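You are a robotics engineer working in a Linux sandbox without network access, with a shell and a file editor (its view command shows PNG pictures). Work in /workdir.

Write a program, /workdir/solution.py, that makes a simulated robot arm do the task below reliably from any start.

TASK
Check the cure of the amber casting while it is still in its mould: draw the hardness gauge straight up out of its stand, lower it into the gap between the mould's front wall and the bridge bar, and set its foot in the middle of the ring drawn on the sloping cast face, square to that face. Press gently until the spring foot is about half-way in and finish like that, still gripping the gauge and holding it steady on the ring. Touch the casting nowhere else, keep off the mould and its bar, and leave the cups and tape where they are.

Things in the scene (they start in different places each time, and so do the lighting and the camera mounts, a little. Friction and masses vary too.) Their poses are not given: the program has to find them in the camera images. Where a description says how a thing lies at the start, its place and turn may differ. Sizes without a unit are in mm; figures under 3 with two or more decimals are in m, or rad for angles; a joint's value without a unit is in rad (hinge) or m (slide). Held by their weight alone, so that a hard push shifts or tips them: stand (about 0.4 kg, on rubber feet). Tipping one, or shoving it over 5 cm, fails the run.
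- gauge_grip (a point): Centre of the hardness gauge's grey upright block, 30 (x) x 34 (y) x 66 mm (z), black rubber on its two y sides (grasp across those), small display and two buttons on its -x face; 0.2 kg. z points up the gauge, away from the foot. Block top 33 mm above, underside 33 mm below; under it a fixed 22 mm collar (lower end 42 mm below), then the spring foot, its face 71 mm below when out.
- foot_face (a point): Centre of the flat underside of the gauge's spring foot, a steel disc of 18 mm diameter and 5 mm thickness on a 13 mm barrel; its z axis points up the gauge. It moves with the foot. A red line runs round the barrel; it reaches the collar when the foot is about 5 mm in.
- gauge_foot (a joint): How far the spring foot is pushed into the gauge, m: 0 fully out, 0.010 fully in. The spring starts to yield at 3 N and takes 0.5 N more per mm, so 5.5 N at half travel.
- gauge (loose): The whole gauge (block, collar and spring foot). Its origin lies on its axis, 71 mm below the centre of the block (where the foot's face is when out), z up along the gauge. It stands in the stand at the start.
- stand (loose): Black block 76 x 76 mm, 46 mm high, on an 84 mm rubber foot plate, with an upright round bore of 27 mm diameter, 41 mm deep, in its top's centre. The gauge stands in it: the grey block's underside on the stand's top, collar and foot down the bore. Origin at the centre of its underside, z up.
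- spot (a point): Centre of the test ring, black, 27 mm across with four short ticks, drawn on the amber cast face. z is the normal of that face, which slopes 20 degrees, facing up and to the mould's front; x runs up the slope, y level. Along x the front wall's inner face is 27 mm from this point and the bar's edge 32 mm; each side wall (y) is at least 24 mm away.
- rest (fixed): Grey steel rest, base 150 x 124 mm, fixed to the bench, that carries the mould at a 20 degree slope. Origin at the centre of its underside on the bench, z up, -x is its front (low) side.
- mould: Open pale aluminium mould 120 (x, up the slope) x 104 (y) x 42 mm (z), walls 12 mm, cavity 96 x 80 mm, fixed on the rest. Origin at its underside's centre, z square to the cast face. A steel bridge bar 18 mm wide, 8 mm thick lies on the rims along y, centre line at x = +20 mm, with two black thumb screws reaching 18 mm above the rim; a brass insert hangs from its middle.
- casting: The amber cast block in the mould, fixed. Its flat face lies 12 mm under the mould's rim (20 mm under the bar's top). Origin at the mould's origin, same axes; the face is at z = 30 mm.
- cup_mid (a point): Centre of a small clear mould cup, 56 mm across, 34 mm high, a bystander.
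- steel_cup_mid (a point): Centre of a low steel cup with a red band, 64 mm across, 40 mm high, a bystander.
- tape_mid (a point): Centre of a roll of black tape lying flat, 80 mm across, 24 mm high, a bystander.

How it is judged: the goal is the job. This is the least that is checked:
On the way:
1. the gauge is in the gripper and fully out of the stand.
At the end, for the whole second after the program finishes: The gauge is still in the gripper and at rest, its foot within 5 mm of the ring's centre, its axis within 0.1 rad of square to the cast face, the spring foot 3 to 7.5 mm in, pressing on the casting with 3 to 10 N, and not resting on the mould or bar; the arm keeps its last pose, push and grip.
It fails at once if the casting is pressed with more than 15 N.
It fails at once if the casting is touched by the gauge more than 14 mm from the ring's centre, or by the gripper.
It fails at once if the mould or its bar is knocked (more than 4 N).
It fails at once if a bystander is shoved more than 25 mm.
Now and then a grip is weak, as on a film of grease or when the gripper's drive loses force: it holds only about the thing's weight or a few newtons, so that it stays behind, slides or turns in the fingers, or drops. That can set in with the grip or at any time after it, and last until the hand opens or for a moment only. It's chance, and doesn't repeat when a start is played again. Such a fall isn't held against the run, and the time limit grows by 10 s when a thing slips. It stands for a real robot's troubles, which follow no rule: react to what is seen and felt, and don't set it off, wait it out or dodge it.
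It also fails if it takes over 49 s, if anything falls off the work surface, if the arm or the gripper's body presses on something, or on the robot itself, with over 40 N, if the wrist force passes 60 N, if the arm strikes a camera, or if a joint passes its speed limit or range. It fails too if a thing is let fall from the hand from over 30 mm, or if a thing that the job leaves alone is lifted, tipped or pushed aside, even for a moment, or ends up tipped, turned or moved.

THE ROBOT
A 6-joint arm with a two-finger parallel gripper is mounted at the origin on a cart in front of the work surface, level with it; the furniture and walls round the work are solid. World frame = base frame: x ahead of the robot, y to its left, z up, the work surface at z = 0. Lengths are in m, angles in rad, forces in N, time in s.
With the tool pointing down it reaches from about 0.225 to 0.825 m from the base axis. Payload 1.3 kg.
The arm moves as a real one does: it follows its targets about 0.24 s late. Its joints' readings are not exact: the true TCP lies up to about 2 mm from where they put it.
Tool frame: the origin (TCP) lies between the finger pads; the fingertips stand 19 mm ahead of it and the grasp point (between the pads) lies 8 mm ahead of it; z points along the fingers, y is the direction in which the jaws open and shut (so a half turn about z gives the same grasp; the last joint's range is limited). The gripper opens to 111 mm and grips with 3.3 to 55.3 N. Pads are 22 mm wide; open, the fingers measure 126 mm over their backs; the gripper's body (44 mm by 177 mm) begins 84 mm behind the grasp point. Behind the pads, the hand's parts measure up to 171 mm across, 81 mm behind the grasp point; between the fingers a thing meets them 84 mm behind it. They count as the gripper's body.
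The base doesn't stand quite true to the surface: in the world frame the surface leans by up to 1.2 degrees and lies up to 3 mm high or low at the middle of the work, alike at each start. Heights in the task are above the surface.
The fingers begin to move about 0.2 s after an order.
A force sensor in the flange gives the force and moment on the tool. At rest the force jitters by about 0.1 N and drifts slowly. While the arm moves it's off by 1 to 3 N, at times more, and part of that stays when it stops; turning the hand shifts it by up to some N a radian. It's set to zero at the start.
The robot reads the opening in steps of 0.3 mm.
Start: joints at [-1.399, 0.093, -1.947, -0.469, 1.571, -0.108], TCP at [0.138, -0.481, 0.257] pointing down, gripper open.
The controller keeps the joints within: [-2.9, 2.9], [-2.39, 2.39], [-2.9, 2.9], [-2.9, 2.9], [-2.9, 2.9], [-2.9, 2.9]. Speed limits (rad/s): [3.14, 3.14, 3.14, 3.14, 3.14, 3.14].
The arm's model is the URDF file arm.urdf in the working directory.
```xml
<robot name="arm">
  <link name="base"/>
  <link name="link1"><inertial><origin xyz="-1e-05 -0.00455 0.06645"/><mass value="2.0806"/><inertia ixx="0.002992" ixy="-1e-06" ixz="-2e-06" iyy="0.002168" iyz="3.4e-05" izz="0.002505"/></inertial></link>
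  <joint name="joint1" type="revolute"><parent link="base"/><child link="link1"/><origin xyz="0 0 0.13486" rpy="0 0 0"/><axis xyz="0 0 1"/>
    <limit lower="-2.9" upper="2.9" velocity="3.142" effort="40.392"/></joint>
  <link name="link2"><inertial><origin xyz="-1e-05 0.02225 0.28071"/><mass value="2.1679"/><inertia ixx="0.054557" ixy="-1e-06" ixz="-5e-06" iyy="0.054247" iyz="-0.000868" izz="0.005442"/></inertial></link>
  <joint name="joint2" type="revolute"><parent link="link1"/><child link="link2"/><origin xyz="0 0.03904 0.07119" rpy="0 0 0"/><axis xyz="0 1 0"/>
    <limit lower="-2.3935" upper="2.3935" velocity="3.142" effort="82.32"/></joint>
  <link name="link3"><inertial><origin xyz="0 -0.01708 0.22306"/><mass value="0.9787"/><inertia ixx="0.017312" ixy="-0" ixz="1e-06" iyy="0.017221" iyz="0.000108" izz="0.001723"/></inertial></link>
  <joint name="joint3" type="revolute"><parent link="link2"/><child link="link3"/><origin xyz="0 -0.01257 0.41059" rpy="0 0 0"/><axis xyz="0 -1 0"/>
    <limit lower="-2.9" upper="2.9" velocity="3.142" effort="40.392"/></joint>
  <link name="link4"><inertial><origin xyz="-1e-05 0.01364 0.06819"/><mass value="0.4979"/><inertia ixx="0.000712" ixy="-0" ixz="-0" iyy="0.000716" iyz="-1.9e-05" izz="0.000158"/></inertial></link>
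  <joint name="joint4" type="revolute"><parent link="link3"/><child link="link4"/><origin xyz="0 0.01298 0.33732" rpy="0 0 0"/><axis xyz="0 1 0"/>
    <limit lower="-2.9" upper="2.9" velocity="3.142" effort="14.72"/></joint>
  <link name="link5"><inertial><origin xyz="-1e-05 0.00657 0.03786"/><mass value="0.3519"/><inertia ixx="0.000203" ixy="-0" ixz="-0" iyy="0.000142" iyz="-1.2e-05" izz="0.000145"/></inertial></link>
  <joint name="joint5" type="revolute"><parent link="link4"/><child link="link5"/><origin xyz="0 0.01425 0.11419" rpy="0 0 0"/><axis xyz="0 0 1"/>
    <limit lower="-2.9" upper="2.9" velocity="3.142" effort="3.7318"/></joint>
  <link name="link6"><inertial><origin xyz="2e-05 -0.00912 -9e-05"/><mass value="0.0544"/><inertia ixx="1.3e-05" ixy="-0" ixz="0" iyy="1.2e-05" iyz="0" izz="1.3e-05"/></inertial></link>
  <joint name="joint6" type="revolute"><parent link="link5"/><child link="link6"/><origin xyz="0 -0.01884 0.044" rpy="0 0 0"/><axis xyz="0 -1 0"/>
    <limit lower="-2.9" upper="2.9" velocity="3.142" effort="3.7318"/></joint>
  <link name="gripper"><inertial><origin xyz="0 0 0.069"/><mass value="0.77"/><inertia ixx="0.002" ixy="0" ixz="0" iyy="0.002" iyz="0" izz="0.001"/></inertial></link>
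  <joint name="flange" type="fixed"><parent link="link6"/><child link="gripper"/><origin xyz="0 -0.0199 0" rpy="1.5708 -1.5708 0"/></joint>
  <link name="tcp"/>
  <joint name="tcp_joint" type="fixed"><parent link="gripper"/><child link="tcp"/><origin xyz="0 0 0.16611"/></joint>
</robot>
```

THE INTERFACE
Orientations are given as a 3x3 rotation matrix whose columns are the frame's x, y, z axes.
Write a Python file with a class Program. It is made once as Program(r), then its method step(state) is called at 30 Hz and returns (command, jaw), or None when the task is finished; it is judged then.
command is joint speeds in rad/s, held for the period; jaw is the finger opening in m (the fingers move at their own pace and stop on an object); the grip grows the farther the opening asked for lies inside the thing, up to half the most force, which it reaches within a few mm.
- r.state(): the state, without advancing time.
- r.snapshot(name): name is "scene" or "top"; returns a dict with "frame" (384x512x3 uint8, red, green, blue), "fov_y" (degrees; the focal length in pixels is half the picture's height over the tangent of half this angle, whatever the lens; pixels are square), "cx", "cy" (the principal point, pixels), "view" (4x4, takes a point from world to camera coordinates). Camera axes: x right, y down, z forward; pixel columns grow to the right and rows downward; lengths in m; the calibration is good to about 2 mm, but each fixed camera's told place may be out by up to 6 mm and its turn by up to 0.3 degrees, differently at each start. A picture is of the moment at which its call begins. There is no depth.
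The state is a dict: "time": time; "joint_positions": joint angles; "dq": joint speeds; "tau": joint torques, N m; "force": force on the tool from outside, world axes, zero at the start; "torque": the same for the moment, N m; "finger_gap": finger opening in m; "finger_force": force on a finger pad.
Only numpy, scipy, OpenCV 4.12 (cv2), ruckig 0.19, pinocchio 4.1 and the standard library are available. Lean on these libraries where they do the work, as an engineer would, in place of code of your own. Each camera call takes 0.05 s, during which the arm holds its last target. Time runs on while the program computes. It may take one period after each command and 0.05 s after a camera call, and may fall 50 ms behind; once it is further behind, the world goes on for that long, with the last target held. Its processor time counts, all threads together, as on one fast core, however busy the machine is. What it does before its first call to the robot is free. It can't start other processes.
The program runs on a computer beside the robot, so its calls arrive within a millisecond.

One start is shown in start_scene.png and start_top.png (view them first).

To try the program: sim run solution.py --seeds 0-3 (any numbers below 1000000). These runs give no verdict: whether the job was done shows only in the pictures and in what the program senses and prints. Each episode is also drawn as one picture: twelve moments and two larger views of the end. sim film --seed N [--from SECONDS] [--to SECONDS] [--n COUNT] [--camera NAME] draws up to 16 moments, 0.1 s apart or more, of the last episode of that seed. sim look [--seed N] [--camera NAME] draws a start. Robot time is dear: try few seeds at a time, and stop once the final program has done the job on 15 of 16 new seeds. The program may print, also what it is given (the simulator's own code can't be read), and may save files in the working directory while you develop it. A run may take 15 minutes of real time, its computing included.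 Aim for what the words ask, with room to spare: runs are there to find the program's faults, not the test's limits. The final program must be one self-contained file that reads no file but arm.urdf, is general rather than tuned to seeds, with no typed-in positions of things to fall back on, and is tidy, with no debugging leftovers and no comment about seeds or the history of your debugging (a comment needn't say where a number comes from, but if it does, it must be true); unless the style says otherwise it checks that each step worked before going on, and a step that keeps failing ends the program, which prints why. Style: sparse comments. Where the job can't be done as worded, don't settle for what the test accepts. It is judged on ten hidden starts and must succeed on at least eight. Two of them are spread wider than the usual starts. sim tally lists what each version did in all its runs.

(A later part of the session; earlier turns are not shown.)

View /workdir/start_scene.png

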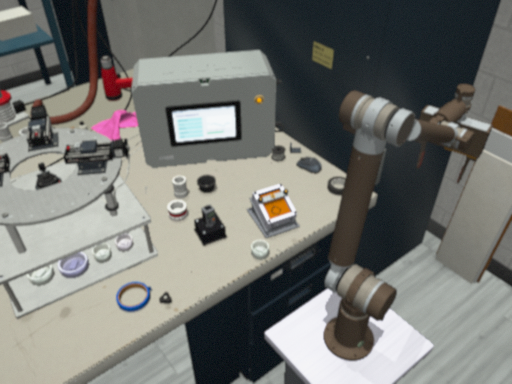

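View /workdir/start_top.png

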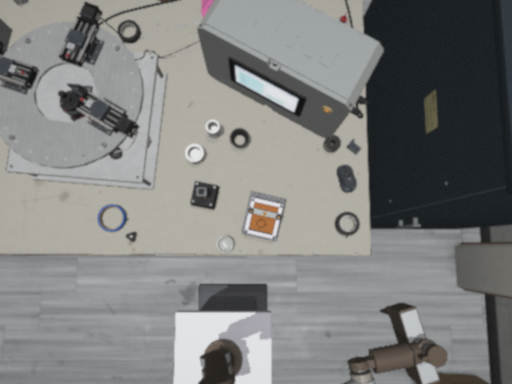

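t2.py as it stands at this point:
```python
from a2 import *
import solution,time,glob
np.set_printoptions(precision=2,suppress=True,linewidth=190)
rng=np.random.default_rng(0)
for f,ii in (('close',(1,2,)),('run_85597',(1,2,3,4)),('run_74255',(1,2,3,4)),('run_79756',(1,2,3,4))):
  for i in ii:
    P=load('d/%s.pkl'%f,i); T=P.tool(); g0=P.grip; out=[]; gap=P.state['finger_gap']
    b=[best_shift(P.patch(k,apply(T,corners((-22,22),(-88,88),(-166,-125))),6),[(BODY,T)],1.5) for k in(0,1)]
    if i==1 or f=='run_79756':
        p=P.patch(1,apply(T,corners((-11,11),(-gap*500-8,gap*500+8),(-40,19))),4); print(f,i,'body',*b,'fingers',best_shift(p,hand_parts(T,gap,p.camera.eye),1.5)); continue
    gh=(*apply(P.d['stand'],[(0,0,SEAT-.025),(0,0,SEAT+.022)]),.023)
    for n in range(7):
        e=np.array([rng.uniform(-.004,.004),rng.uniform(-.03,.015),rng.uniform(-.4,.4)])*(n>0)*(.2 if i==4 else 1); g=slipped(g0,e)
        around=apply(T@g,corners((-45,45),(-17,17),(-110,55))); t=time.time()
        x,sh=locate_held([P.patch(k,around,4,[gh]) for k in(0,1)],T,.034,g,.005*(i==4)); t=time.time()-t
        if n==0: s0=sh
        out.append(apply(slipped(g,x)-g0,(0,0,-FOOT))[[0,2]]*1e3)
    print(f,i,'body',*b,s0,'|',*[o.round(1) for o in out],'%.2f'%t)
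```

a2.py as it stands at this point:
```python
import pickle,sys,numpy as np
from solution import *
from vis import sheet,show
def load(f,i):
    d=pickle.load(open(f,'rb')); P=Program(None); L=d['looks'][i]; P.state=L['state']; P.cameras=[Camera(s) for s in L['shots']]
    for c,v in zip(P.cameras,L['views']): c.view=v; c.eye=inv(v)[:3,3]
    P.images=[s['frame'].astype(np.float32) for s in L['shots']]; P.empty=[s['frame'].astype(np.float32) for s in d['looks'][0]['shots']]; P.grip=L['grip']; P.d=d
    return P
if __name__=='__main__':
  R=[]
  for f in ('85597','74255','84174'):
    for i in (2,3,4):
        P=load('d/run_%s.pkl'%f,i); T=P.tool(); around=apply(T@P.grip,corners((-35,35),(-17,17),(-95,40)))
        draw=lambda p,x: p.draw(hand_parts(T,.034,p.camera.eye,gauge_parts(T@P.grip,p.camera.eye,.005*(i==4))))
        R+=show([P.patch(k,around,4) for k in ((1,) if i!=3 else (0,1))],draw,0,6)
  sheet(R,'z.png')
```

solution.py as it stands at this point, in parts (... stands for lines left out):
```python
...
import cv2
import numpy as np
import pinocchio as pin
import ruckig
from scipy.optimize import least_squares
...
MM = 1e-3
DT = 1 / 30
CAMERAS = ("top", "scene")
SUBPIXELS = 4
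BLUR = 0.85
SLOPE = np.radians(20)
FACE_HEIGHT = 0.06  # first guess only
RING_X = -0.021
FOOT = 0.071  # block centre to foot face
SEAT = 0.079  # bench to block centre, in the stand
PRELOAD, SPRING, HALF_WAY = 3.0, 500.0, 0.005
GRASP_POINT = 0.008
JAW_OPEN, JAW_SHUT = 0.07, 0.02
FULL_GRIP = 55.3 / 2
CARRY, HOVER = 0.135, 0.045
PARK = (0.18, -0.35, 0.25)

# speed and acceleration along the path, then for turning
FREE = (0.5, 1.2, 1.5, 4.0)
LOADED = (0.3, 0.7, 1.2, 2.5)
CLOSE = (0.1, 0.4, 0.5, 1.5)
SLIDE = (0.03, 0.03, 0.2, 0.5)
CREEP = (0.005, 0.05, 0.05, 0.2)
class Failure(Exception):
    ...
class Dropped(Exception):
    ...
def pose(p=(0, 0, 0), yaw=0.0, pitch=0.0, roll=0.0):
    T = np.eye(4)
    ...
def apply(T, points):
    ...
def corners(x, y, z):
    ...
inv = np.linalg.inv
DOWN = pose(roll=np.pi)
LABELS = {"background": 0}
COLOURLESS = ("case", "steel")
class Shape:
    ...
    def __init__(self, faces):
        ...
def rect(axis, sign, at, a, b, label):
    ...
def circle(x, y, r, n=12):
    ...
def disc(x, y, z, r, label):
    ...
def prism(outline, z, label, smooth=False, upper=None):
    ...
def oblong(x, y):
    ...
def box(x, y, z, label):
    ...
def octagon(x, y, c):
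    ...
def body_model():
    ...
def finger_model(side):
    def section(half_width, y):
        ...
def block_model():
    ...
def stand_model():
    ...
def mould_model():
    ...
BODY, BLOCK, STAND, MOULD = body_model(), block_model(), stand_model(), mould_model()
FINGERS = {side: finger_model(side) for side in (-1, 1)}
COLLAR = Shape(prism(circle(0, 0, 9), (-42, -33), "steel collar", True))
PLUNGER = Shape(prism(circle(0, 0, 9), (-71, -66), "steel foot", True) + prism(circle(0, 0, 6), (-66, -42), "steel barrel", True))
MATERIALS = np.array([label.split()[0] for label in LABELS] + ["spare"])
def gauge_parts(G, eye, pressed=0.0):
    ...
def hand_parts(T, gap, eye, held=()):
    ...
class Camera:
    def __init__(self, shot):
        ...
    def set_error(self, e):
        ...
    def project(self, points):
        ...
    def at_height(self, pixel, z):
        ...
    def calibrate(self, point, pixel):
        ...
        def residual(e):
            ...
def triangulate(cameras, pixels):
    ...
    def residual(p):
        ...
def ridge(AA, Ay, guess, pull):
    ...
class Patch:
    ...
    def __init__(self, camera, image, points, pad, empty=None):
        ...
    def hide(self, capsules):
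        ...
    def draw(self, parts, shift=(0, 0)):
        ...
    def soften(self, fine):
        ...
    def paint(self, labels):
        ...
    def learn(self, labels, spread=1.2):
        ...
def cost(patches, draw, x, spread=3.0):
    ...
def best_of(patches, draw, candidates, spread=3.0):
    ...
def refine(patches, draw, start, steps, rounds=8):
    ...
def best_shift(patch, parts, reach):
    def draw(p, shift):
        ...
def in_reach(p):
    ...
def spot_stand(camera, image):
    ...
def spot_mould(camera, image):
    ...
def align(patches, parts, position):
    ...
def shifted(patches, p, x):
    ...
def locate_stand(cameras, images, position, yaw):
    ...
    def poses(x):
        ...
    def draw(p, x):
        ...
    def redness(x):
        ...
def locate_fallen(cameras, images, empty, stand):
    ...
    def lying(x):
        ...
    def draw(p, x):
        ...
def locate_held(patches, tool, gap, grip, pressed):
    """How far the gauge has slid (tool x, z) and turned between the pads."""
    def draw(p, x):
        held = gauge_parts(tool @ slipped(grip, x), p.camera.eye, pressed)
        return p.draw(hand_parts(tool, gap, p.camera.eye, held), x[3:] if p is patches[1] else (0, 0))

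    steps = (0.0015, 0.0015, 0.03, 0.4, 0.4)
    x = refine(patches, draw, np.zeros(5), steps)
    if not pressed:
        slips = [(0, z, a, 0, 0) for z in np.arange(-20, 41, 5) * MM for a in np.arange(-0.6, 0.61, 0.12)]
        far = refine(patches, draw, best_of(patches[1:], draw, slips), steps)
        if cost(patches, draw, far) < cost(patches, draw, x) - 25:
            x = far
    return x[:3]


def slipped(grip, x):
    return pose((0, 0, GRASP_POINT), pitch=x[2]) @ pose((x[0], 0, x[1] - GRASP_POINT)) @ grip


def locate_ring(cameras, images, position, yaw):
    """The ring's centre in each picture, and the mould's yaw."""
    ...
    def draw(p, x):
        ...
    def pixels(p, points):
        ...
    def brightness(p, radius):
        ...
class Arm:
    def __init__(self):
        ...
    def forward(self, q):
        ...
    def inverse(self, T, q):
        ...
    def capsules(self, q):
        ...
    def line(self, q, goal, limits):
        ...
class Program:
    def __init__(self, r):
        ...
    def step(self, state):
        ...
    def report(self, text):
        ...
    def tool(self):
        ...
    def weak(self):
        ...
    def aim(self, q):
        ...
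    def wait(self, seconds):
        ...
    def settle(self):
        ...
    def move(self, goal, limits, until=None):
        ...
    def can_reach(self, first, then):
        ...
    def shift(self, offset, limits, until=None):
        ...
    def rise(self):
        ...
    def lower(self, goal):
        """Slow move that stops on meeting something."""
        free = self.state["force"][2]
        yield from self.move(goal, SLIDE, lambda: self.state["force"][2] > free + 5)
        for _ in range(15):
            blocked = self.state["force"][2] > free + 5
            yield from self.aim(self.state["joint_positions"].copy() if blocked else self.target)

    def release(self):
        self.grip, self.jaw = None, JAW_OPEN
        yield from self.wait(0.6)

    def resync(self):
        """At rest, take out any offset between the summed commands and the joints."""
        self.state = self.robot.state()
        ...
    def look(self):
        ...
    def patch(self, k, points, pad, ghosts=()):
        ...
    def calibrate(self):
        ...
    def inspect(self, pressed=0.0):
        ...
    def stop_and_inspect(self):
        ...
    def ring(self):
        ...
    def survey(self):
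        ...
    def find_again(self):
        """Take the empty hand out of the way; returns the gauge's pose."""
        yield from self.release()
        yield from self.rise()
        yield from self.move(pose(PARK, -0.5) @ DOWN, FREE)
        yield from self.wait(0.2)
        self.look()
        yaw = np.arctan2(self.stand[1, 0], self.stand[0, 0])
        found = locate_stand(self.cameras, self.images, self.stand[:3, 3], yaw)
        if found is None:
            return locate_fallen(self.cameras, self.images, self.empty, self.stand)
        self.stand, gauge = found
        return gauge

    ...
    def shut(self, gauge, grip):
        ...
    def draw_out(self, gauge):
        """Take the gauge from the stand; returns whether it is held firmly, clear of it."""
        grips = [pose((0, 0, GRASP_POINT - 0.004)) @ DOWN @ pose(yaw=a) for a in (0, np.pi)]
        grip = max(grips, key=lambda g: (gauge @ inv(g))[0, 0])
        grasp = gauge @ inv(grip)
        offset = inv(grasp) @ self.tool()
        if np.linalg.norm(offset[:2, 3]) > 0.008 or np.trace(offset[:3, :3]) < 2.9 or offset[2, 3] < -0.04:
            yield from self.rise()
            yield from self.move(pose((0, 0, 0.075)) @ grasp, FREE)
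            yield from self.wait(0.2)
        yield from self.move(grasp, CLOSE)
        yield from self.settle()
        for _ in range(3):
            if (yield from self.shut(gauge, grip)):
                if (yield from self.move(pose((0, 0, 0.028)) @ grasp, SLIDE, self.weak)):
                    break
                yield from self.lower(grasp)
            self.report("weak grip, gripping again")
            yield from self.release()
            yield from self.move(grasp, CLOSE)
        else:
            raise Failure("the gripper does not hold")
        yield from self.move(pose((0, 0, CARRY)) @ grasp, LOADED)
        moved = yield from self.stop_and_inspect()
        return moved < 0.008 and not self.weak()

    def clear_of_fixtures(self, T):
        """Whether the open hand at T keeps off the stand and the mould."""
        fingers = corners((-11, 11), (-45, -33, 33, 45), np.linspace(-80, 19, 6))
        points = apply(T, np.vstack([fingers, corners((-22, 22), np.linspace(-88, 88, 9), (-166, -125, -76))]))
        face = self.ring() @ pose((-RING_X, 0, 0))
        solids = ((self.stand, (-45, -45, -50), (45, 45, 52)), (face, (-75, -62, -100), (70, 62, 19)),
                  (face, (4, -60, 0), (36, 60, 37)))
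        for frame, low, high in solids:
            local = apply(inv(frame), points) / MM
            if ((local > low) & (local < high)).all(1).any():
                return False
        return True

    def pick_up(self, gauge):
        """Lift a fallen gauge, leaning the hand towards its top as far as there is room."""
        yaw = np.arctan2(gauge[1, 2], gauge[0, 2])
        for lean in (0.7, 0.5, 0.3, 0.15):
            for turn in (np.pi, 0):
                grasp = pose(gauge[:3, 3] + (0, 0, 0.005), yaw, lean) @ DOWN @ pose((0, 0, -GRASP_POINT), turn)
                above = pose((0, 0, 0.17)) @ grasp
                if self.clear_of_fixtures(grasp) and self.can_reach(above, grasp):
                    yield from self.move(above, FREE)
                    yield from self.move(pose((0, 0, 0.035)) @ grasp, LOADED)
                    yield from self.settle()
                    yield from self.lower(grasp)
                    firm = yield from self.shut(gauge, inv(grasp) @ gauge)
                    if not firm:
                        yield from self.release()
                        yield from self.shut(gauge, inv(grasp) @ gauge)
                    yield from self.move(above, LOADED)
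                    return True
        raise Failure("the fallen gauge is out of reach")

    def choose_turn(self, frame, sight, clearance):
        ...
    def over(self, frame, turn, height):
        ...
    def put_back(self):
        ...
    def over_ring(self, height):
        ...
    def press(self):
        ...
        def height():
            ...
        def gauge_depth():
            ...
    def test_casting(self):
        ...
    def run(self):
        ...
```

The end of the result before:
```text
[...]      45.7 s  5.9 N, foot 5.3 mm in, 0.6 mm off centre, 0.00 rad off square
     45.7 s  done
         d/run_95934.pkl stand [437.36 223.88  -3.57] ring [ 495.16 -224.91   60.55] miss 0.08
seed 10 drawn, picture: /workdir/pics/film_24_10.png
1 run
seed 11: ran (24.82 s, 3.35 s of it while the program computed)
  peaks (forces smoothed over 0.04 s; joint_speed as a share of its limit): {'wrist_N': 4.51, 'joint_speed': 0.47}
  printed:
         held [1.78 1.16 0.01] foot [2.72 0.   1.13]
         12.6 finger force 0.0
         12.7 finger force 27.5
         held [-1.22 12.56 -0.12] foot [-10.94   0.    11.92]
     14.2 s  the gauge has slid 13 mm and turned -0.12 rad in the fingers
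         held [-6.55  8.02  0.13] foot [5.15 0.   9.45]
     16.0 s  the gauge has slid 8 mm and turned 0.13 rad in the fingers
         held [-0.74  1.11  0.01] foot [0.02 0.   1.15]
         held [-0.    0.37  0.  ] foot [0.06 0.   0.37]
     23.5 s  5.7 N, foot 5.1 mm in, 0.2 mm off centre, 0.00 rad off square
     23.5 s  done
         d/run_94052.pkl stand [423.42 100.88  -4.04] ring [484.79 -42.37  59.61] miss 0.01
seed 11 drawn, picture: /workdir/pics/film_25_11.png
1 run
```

```bash
cd /workdir; cat > a7.py <<'E'
from a2 import *
np.set_printoptions(precision=3,suppress=True,linewidth=190)
R=[]
for f,ii in (('run_94052',(3,4,5,6)),('run_86199',(-2,-1))):
  for i in ii:
    P=load('d/%s.pkl'%f,i); T=P.tool(); g=P.d['looks'][-1]['grip']; around=apply(T@g,corners((-35,35),(-25,25),(-110,55))); ps=[P.patch(k,around,4) for k in(0,1)]; pr=.005*(i==ii[-1])
    draw=lambda p,x: p.draw(hand_parts(T,.034,p.camera.eye,gauge_parts(T@x,p.camera.eye,pr)))
    print(f,i,[(cost([p],draw,g),cost([p],draw,P.d['looks'][min(i+1,len(P.d['looks'])-1)]['grip'])) for p in ps])
    R+=show(ps,draw,g,4)
sheet(R,'z.png',1500)
E
python3 a7.py
```

View /workdir/z.png

View /workdir/pics/film_23_8.png

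View /workdir/pics/film_23_9.png

```text
run_94052 3 [(np.float64(77.18593074637964), np.float64(89.30811010336565)), (np.float64(322.38653829714127), np.float64(474.46981561717945))]
run_94052 4 [(np.float64(89.9615887960247), np.float64(91.0627807570461)), (np.float64(297.48294316399506), np.float64(299.36995646586206))]
run_94052 5 [(np.float64(113.26906479552662), np.float64(113.26906479552662)), (np.float64(353.6514658639146), np.float64(353.6514658639146))]
run_94052 6 [(np.float64(99.78369466614386), np.float64(99.78369466614386)), (np.float64(412.93365746758263), np.float64(412.93365746758263))]
run_86199 -2 [(np.float64(1083.3906856825952), np.float64(1083.3906856825952)), (np.float64(1359.7007242349343), np.float64(1359.7007242349343))]
Traceback (most recent call last):
  File "/workdir/a7.py", line 8, in <module>
    print(f,i,[(cost([p],draw,g),cost([p],draw,P.d['looks'][min(i+1,len(P.d['looks'])-1)]['grip'])) for p in ps])
                                 ~~~~^^^^^^^^^^^^^^^^^^^^^^^^^^^^^^^^^^^^^^^^^^^^^^^^^^^^^^^^^^^^^
  File "/workdir/solution.py", line 323, in cost
    return sum(p.learn(draw(p, np.array(x)), spread) for p in patches)
  File "/workdir/solution.py", line 323, in <genexpr>
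    return sum(p.learn(draw(p, np.array(x)), spread) for p in patches)
                       ~~~~^^^^^^^^^^^^^^^^
  File "/workdir/a7.py", line 7, in <lambda>
    draw=lambda p,x: p.draw(hand_parts(T,.034,p.camera.eye,gauge_parts(T@x,p.camera.eye,pr)))
                                                                       ~^~
ValueError: matmul: Input operand 1 does not have enough dimensions (has 0, gufunc core with signature (n?,k),(k,m?)->(n?,m?) requires 1)
```

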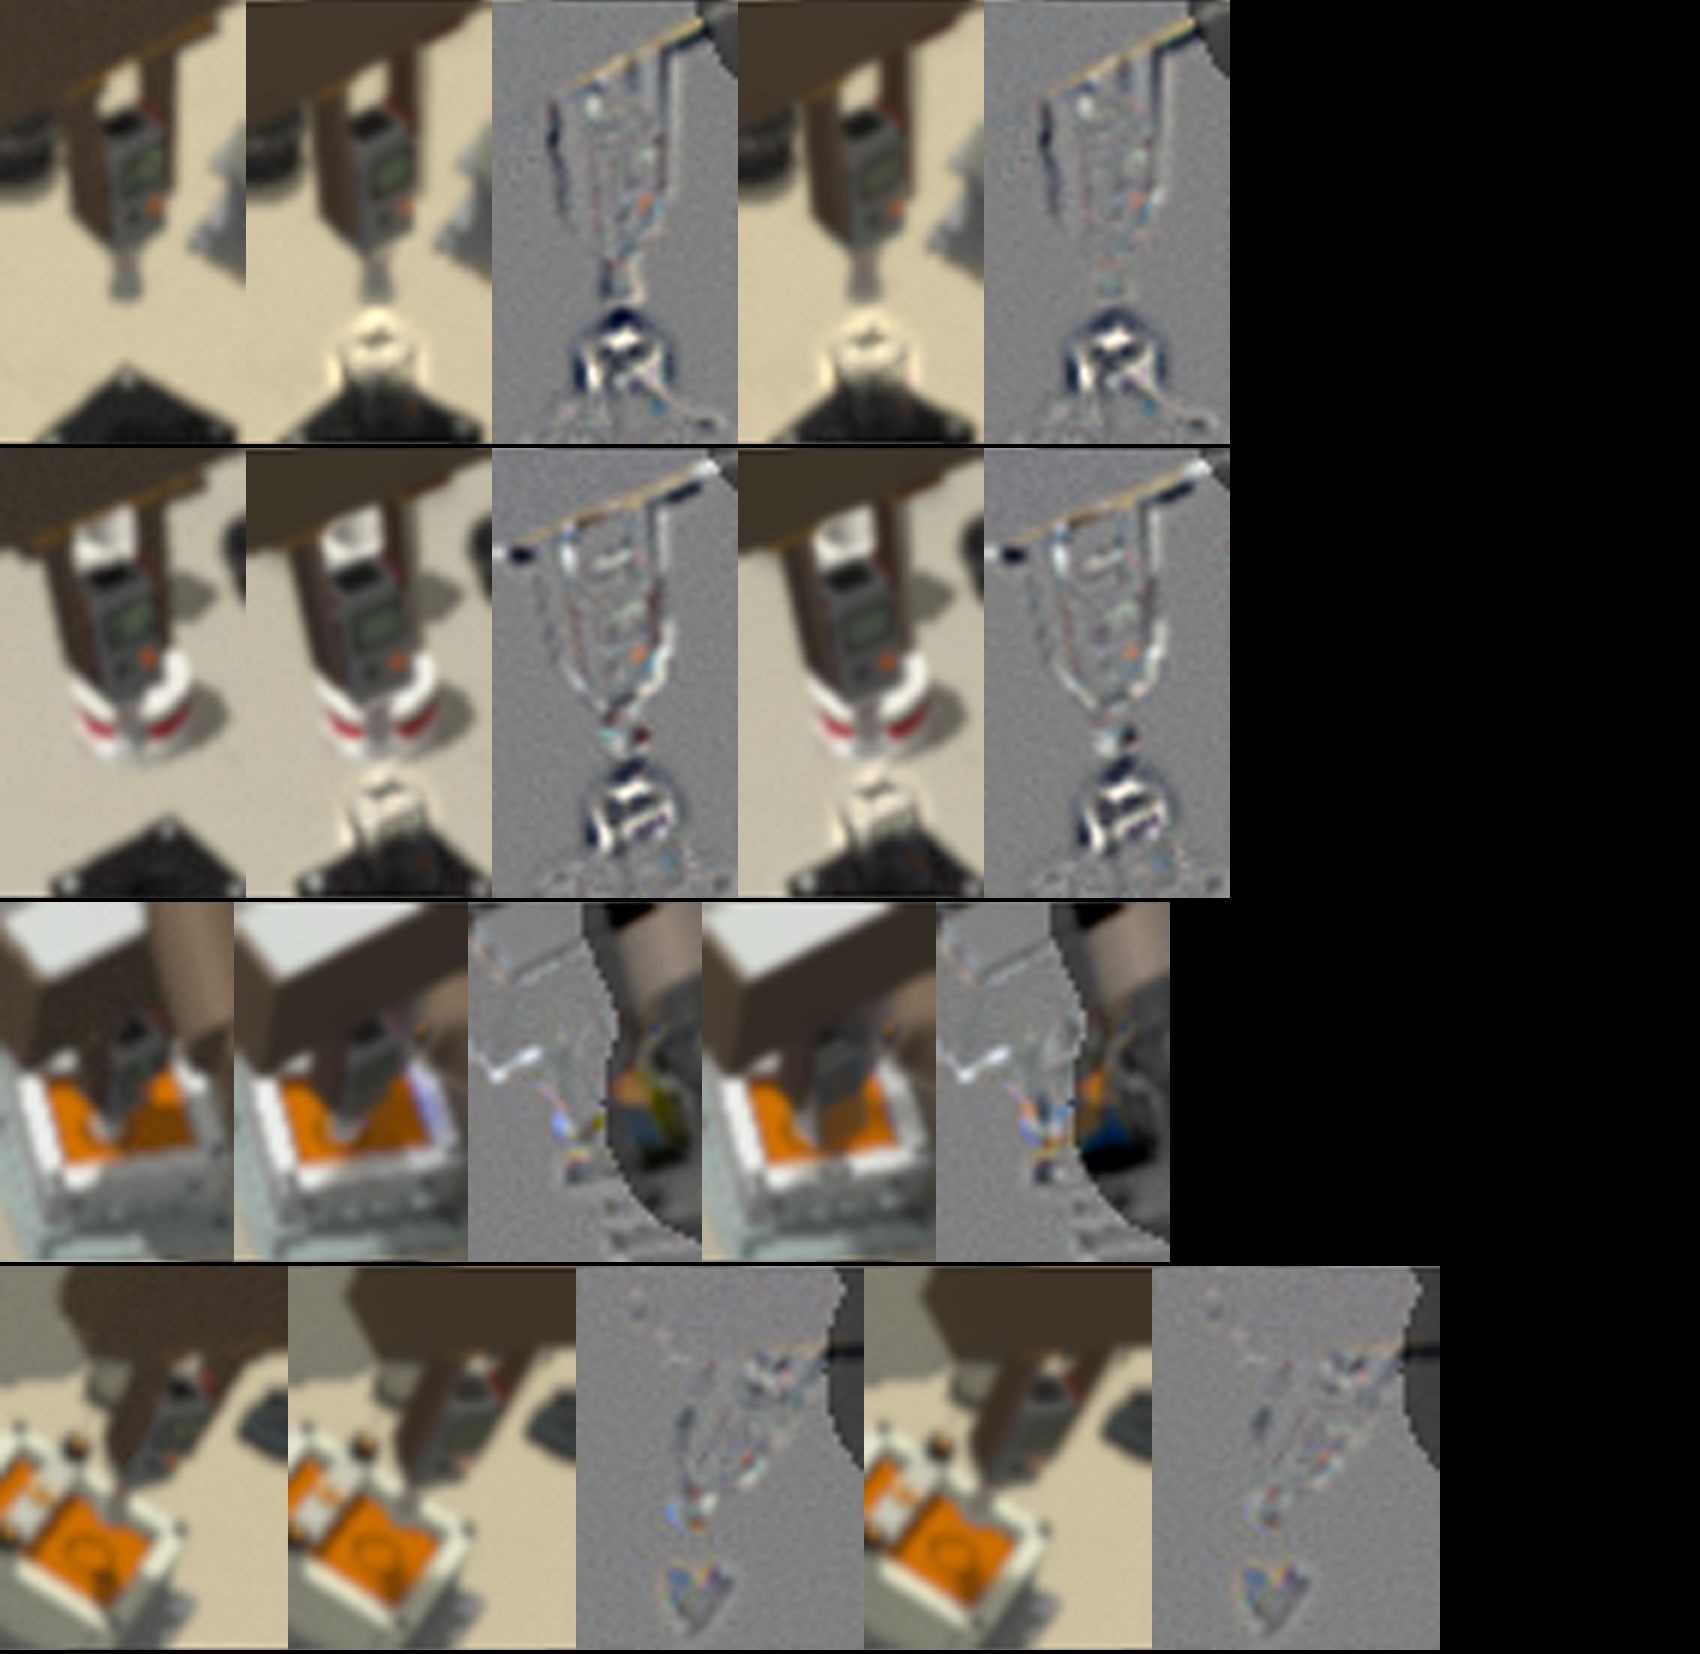

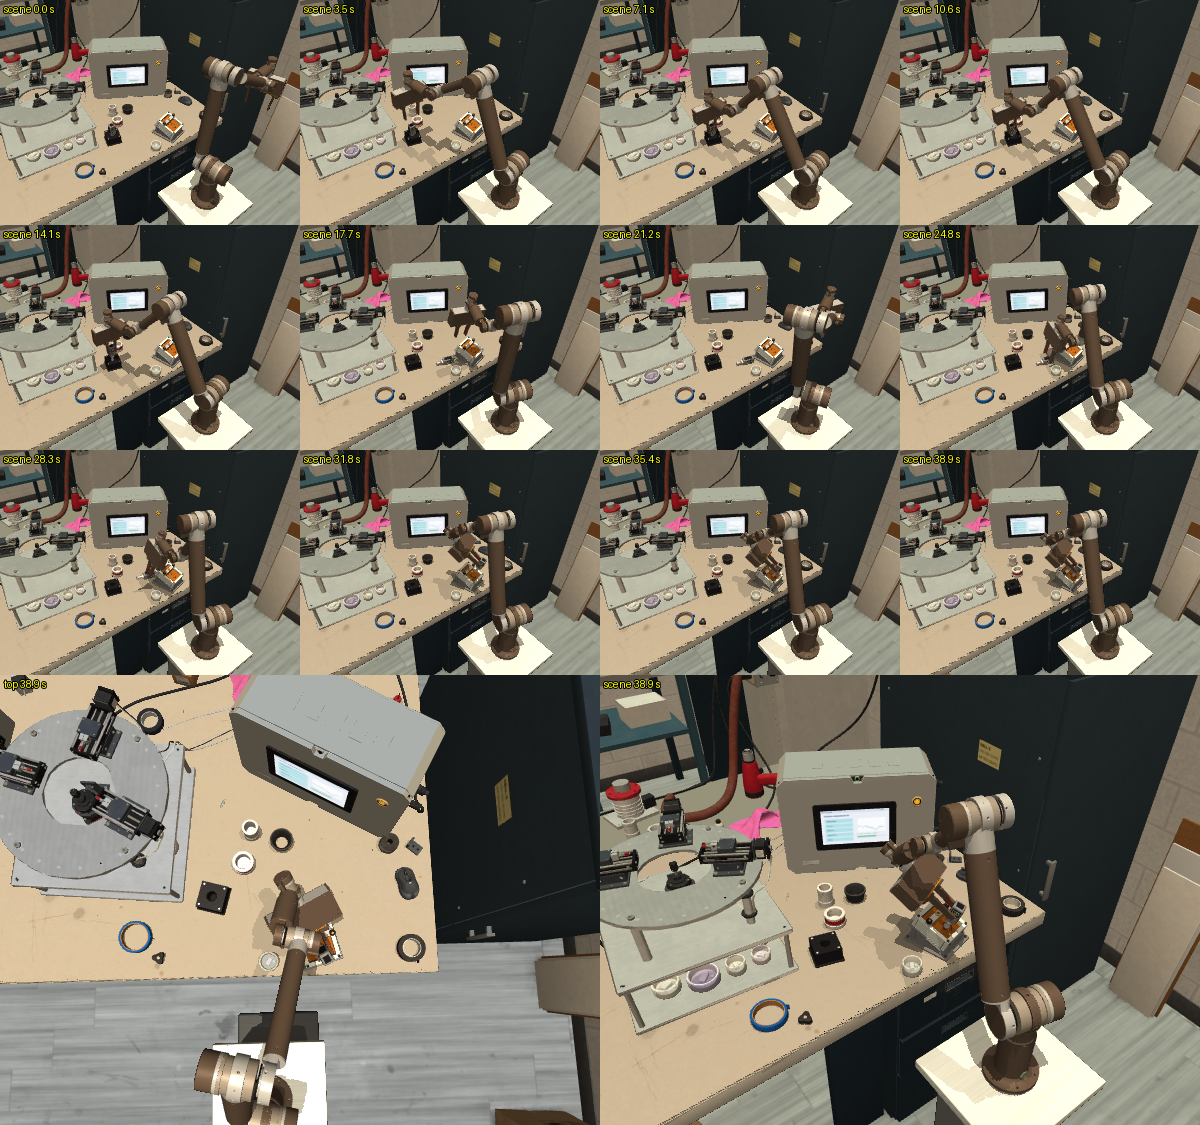

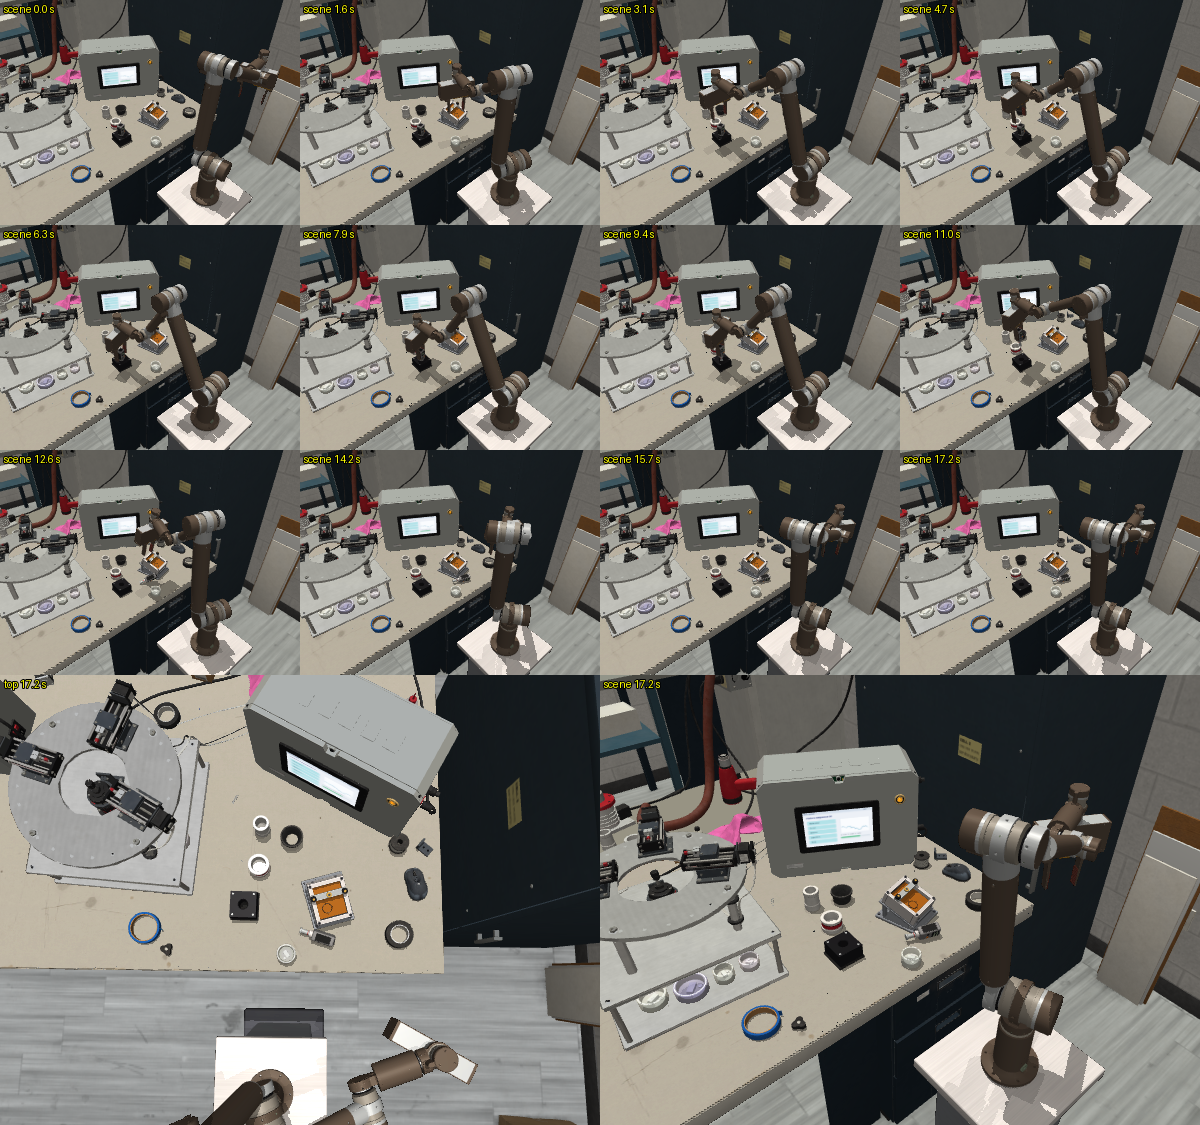

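```bash
cd /workdir; python3 - <<'E'
s=open('solution.py').read()
def sub(a,b):
    global s
    assert a in s,a
    s=s.replace(a,b)
def rep(a,b,new):
    global s
    i=s.index(a); j=s.index(b,i) if b else len(s); s=s[:i]+new+s[j:]
rep("    if not pressed:","def slipped",'''    if pressed:
        return x[:3]
    coarse = [(0, z, a, 0, 0) for z in np.arange(-20, 41, 6) * MM for a in np.arange(-0.6, 0.61, 0.15)]
    far = best_of(patches[1:], draw, coarse)
    fine = [far + (dx, dz, da, 0, 0) for dx in np.arange(-10, 11, 5) * MM for dz in (-0.006, 0, 0.006)
            for da in (-0.15, 0, 0.15)]
    far = refine(patches, draw, best_of(patches, draw, fine), steps)
    return (far if cost(patches, draw, far) < cost(patches, draw, x) - 25 else x)[:3]


''')
sub("JAW_OPEN, JAW_SHUT = 0.07, 0.02","JAW_OPEN, JAW_NARROW, JAW_SHUT = 0.07, 0.048, 0.02")
sub("(-45, -33, 33, 45), np.linspace(-80, 19, 6))","(-33, -24, 24, 33), np.linspace(-80, 19, 12))")
sub('Whether the open hand at T keeps','Whether the hand at T, opened narrowly, keeps')
sub('''        yaw = np.arctan2(gauge[1, 2], gauge[0, 2])
''','''        yaw = np.arctan2(gauge[1, 2], gauge[0, 2])
        self.jaw = JAW_NARROW
''')
sub('''    def release(self):
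        self.grip, self.jaw = None, JAW_OPEN''','''    def release(self, opening=JAW_OPEN):
        self.grip, self.jaw = None, opening''')
sub('''                        yield from self.release()
                        yield from self.shut''','''                        yield from self.release(JAW_NARROW)
                        yield from self.shut''')
open('solution.py','w').write(s)
E
cat > t2.py <<'E'
from a2 import *
import solution,time,glob
np.set_printoptions(precision=0,suppress=True,linewidth=190)
rng=np.random.default_rng(0); bad=tot=0
for f in ('85597','74255','82158','113082','106577','95934','94052','83156'):
  d=pickle.load(open('d/run_%s.pkl'%f,'rb'))
  for i in (-3,-2):
    P=load('d/run_%s.pkl'%f,i); T=P.tool(); g0=d['looks'][-1]['grip']; out=[]
    gh=(*apply(P.d['stand'],[(0,0,SEAT-.025),(0,0,SEAT+.022)]),.023)
    for n in range(8):
        e=np.array([rng.uniform(-.008,.008),rng.uniform(-.025,.012),rng.uniform(-.3,.3)])*(n>0); g=slipped(g0,e)
        for rep in range(2):
            around=apply(T@g,corners((-35,35),(-25,25),(-110,55))); t=time.time()
            x=locate_held([P.patch(k,around,4,[gh]) for k in(0,1)],T,.034,g,0); t=time.time()-t
            mv=np.linalg.norm(apply(slipped(g,x)-g,(0,0,-FOOT))); g=slipped(g,x)
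            if mv<.008: break
        out.append(apply(g-g0,(0,0,-FOOT))[[0,2]]*1e3); tot+=1; bad+=abs(out[-1][0])>4
    print(f,i,*out,'%.2f'%t)
print(bad,tot)
np.set_printoptions(precision=2)
P=load('d/run_79853.pkl',-1); P.stand=P.d['stand']; P.ring=lambda:P.d['ring']
g=locate_fallen(P.cameras,P.images,P.empty,P.stand); P.target=P.state['joint_positions']; print(next(P.pick_up(g)))
q0=np.array([-.2,0,-2.25,-.68,1.57,-.2])
for x,y in((.36,0),(.38,-.05),(.40,-.05),(.38,-.2),(.45,-.1),(.65,-.3)):
  for yaw in(-.7,0,.7):
    q=P.arm.inverse(pose((x,y,.06),yaw,-SLOPE)@pose((0,0,.07),-yaw)@DOWN,q0); print(x,y,yaw,q, None if q is None else [P.arm.data.oMi[i].translation for i in(3,4)])
E
OMP_NUM_THREADS=1 python3 t2.py
```

```text
85597 -3 [ 1. -0.] [ 1. -0.] [ 1. -1.] [ 1. -0.] [ 1. -0.] [ 1. -0.] [ 1. -1.] [ 2. -1.] 0.49
85597 -2 [1. 1.] [1. 1.] [1. 1.] [1. 0.] [1. 1.] [1. 0.] [1. 0.] [1. 1.] 0.54
74255 -3 [3. 1.] [3. 0.] [2. 1.] [-8. -1.] [ 3. -0.] [3. 1.] [3. 0.] [ 4. -4.] 0.50
74255 -2 [ 1. -1.] [ 1. -1.] [ 1. -1.] [ 1. -1.] [ 1. -1.] [1. 0.] [ 1. -0.] [ 1. -0.] 0.41
82158 -3 [ 1. -1.] [ 0. -1.] [ 1. -1.] [ 1. -1.] [-0. -1.] [ 1. -1.] [ 1. -1.] [ 1. -0.] 0.44
82158 -2 [ 1. -1.] [ 1. -1.] [0. 0.] [ 1. -5.] [0. 0.] [ 1. -1.] [ 0. -1.] [1. 0.] 0.46
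113082 -3 [ 0. -0.] [ 0. -1.] [ 0. -0.] [ 0. -0.] [ 0. -1.] [ 0. -0.] [ 0. -1.] [ 0. -1.] 0.51
113082 -2 [1. 0.] [ 1. -0.] [0. 0.] [0. 1.] [0. 1.] [0. 1.] [1. 0.] [1. 0.] 0.45
106577 -3 [ 2. -1.] [ 2. -2.] [ 2. -2.] [ 2. -2.] [ 2. -2.] [ 2. -3.] [ 2. -1.] [ 2. -2.] 0.39
106577 -2 [ 0. -2.] [ 0. -2.] [-0. -3.] [ 0. -2.] [ 0. -3.] [ 0. -2.] [ 0. -3.] [ 0. -3.] 0.43
95934 -3 [0. 2.] [0. 2.] [0. 2.] [0. 2.] [0. 2.] [0. 2.] [0. 2.] [0. 2.] 0.65
95934 -2 [ 0. -1.] [ 0. -1.] [0. 0.] [ 0. -1.] [ 0. -1.] [ 0. -1.] [ 0. -1.] [ 0. -1.] 0.52
94052 -3 [0. 0.] [ 0. -0.] [-0. -0.] [0. 0.] [-0. -0.] [0. 0.] [0. 1.] [0. 0.] 0.46
94052 -2 [-0.  1.] [-0.  1.] [-0.  2.] [-0.  1.] [-0.  2.] [-0.  1.] [-0.  2.] [-0.  2.] 0.47
83156 -3 [-1. -1.] [-1. -1.] [-1. -1.] [-1. -1.] [-1. -1.] [-1. -0.] [-1. -1.] [-1. -1.] 0.64
83156 -2 [ 2. -2.] [ 1. -1.] [ 1. -0.] [ 1. -0.] [ 1. -1.] [ 1. -1.] [ 1. -1.] [ 1. -1.] 0.46
1 128
[ 0. -0. -0. -0.  0. -0.]
0.36 0 -0.7 [ 0.02  0.19 -2.78 -1.66  1.34 -0.01] [array([0.08, 0.03, 0.61]), array([0.14, 0.04, 0.28])]
0.36 0 0 None None
0.36 0 0.7 [-0.39  0.09 -2.76 -1.44  1.88 -0.36] [array([0.04, 0.01, 0.62]), array([ 0.14, -0.01,  0.29])]
0.38 -0.05 -0.7 [-0.14  0.24 -2.74 -1.71  1.39 -0.17] [array([0.1 , 0.01, 0.6 ]), array([0.16, 0.02, 0.27])]
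0.38 -0.05 0 [-0.36  0.26 -2.79 -1.81  1.69 -0.34] [array([ 0.11, -0.01,  0.6 ]), array([ 0.14, -0.01,  0.27])]
0.38 -0.05 0.7 [-0.51  0.12 -2.67 -1.34  1.9  -0.49] [array([ 0.05, -0.  ,  0.61]), array([ 0.16, -0.05,  0.3 ])]
0.4 -0.05 -0.7 [-0.13  0.26 -2.68 -1.67  1.39 -0.16] [array([0.11, 0.01, 0.6 ]), array([0.18, 0.02, 0.27])]
0.4 -0.05 0 [-0.34  0.27 -2.73 -1.77  1.68 -0.32] [array([ 0.11, -0.01,  0.6 ]), array([ 0.16, -0.01,  0.27])]
0.4 -0.05 0.7 [-0.48  0.16 -2.62 -1.34  1.89 -0.46] [array([ 0.07, -0.01,  0.61]), array([ 0.18, -0.05,  0.3 ])]
0.38 -0.2 -0.7 [-0.58  0.31 -2.65 -1.74  1.53 -0.59] [array([ 0.12, -0.05,  0.6 ]), array([ 0.18, -0.07,  0.26])]
0.38 -0.2 0 [-0.76  0.25 -2.62 -1.56  1.81 -0.73] [array([ 0.09, -0.05,  0.6 ]), array([ 0.17, -0.1 ,  0.28])]
0.38 -0.2 0.7 [-0.84  0.18 -2.44 -1.07  1.92 -0.83] [array([ 0.07, -0.04,  0.61]), array([ 0.19, -0.15,  0.32])]
0.45 -0.1 -0.7 [-0.25  0.33 -2.53 -1.61  1.42 -0.27] [array([ 0.14, -0.01,  0.59]), array([ 0.23, -0.02,  0.27])]
0.45 -0.1 0 [-0.42  0.33 -2.56 -1.64  1.71 -0.4 ] [array([ 0.13, -0.03,  0.6 ]), array([ 0.21, -0.05,  0.27])]
0.45 -0.1 0.7 [-0.53  0.26 -2.44 -1.24  1.9  -0.51] [array([ 0.1 , -0.03,  0.6 ]), array([ 0.24, -0.09,  0.3 ])]
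0.65 -0.3 -0.7 [-0.48  0.68 -1.77 -1.22  1.5  -0.49] [array([ 0.24, -0.1 ,  0.52]), array([ 0.44, -0.18,  0.27])]
0.65 -0.3 0 [-0.58  0.68 -1.75 -1.15  1.76 -0.55] [array([ 0.23, -0.12,  0.53]), array([ 0.42, -0.23,  0.27])]
0.65 -0.3 0.7 [-0.64  0.69 -1.57 -0.78  1.91 -0.62] [array([ 0.23, -0.13,  0.52]), array([ 0.44, -0.28,  0.3 ])]
```

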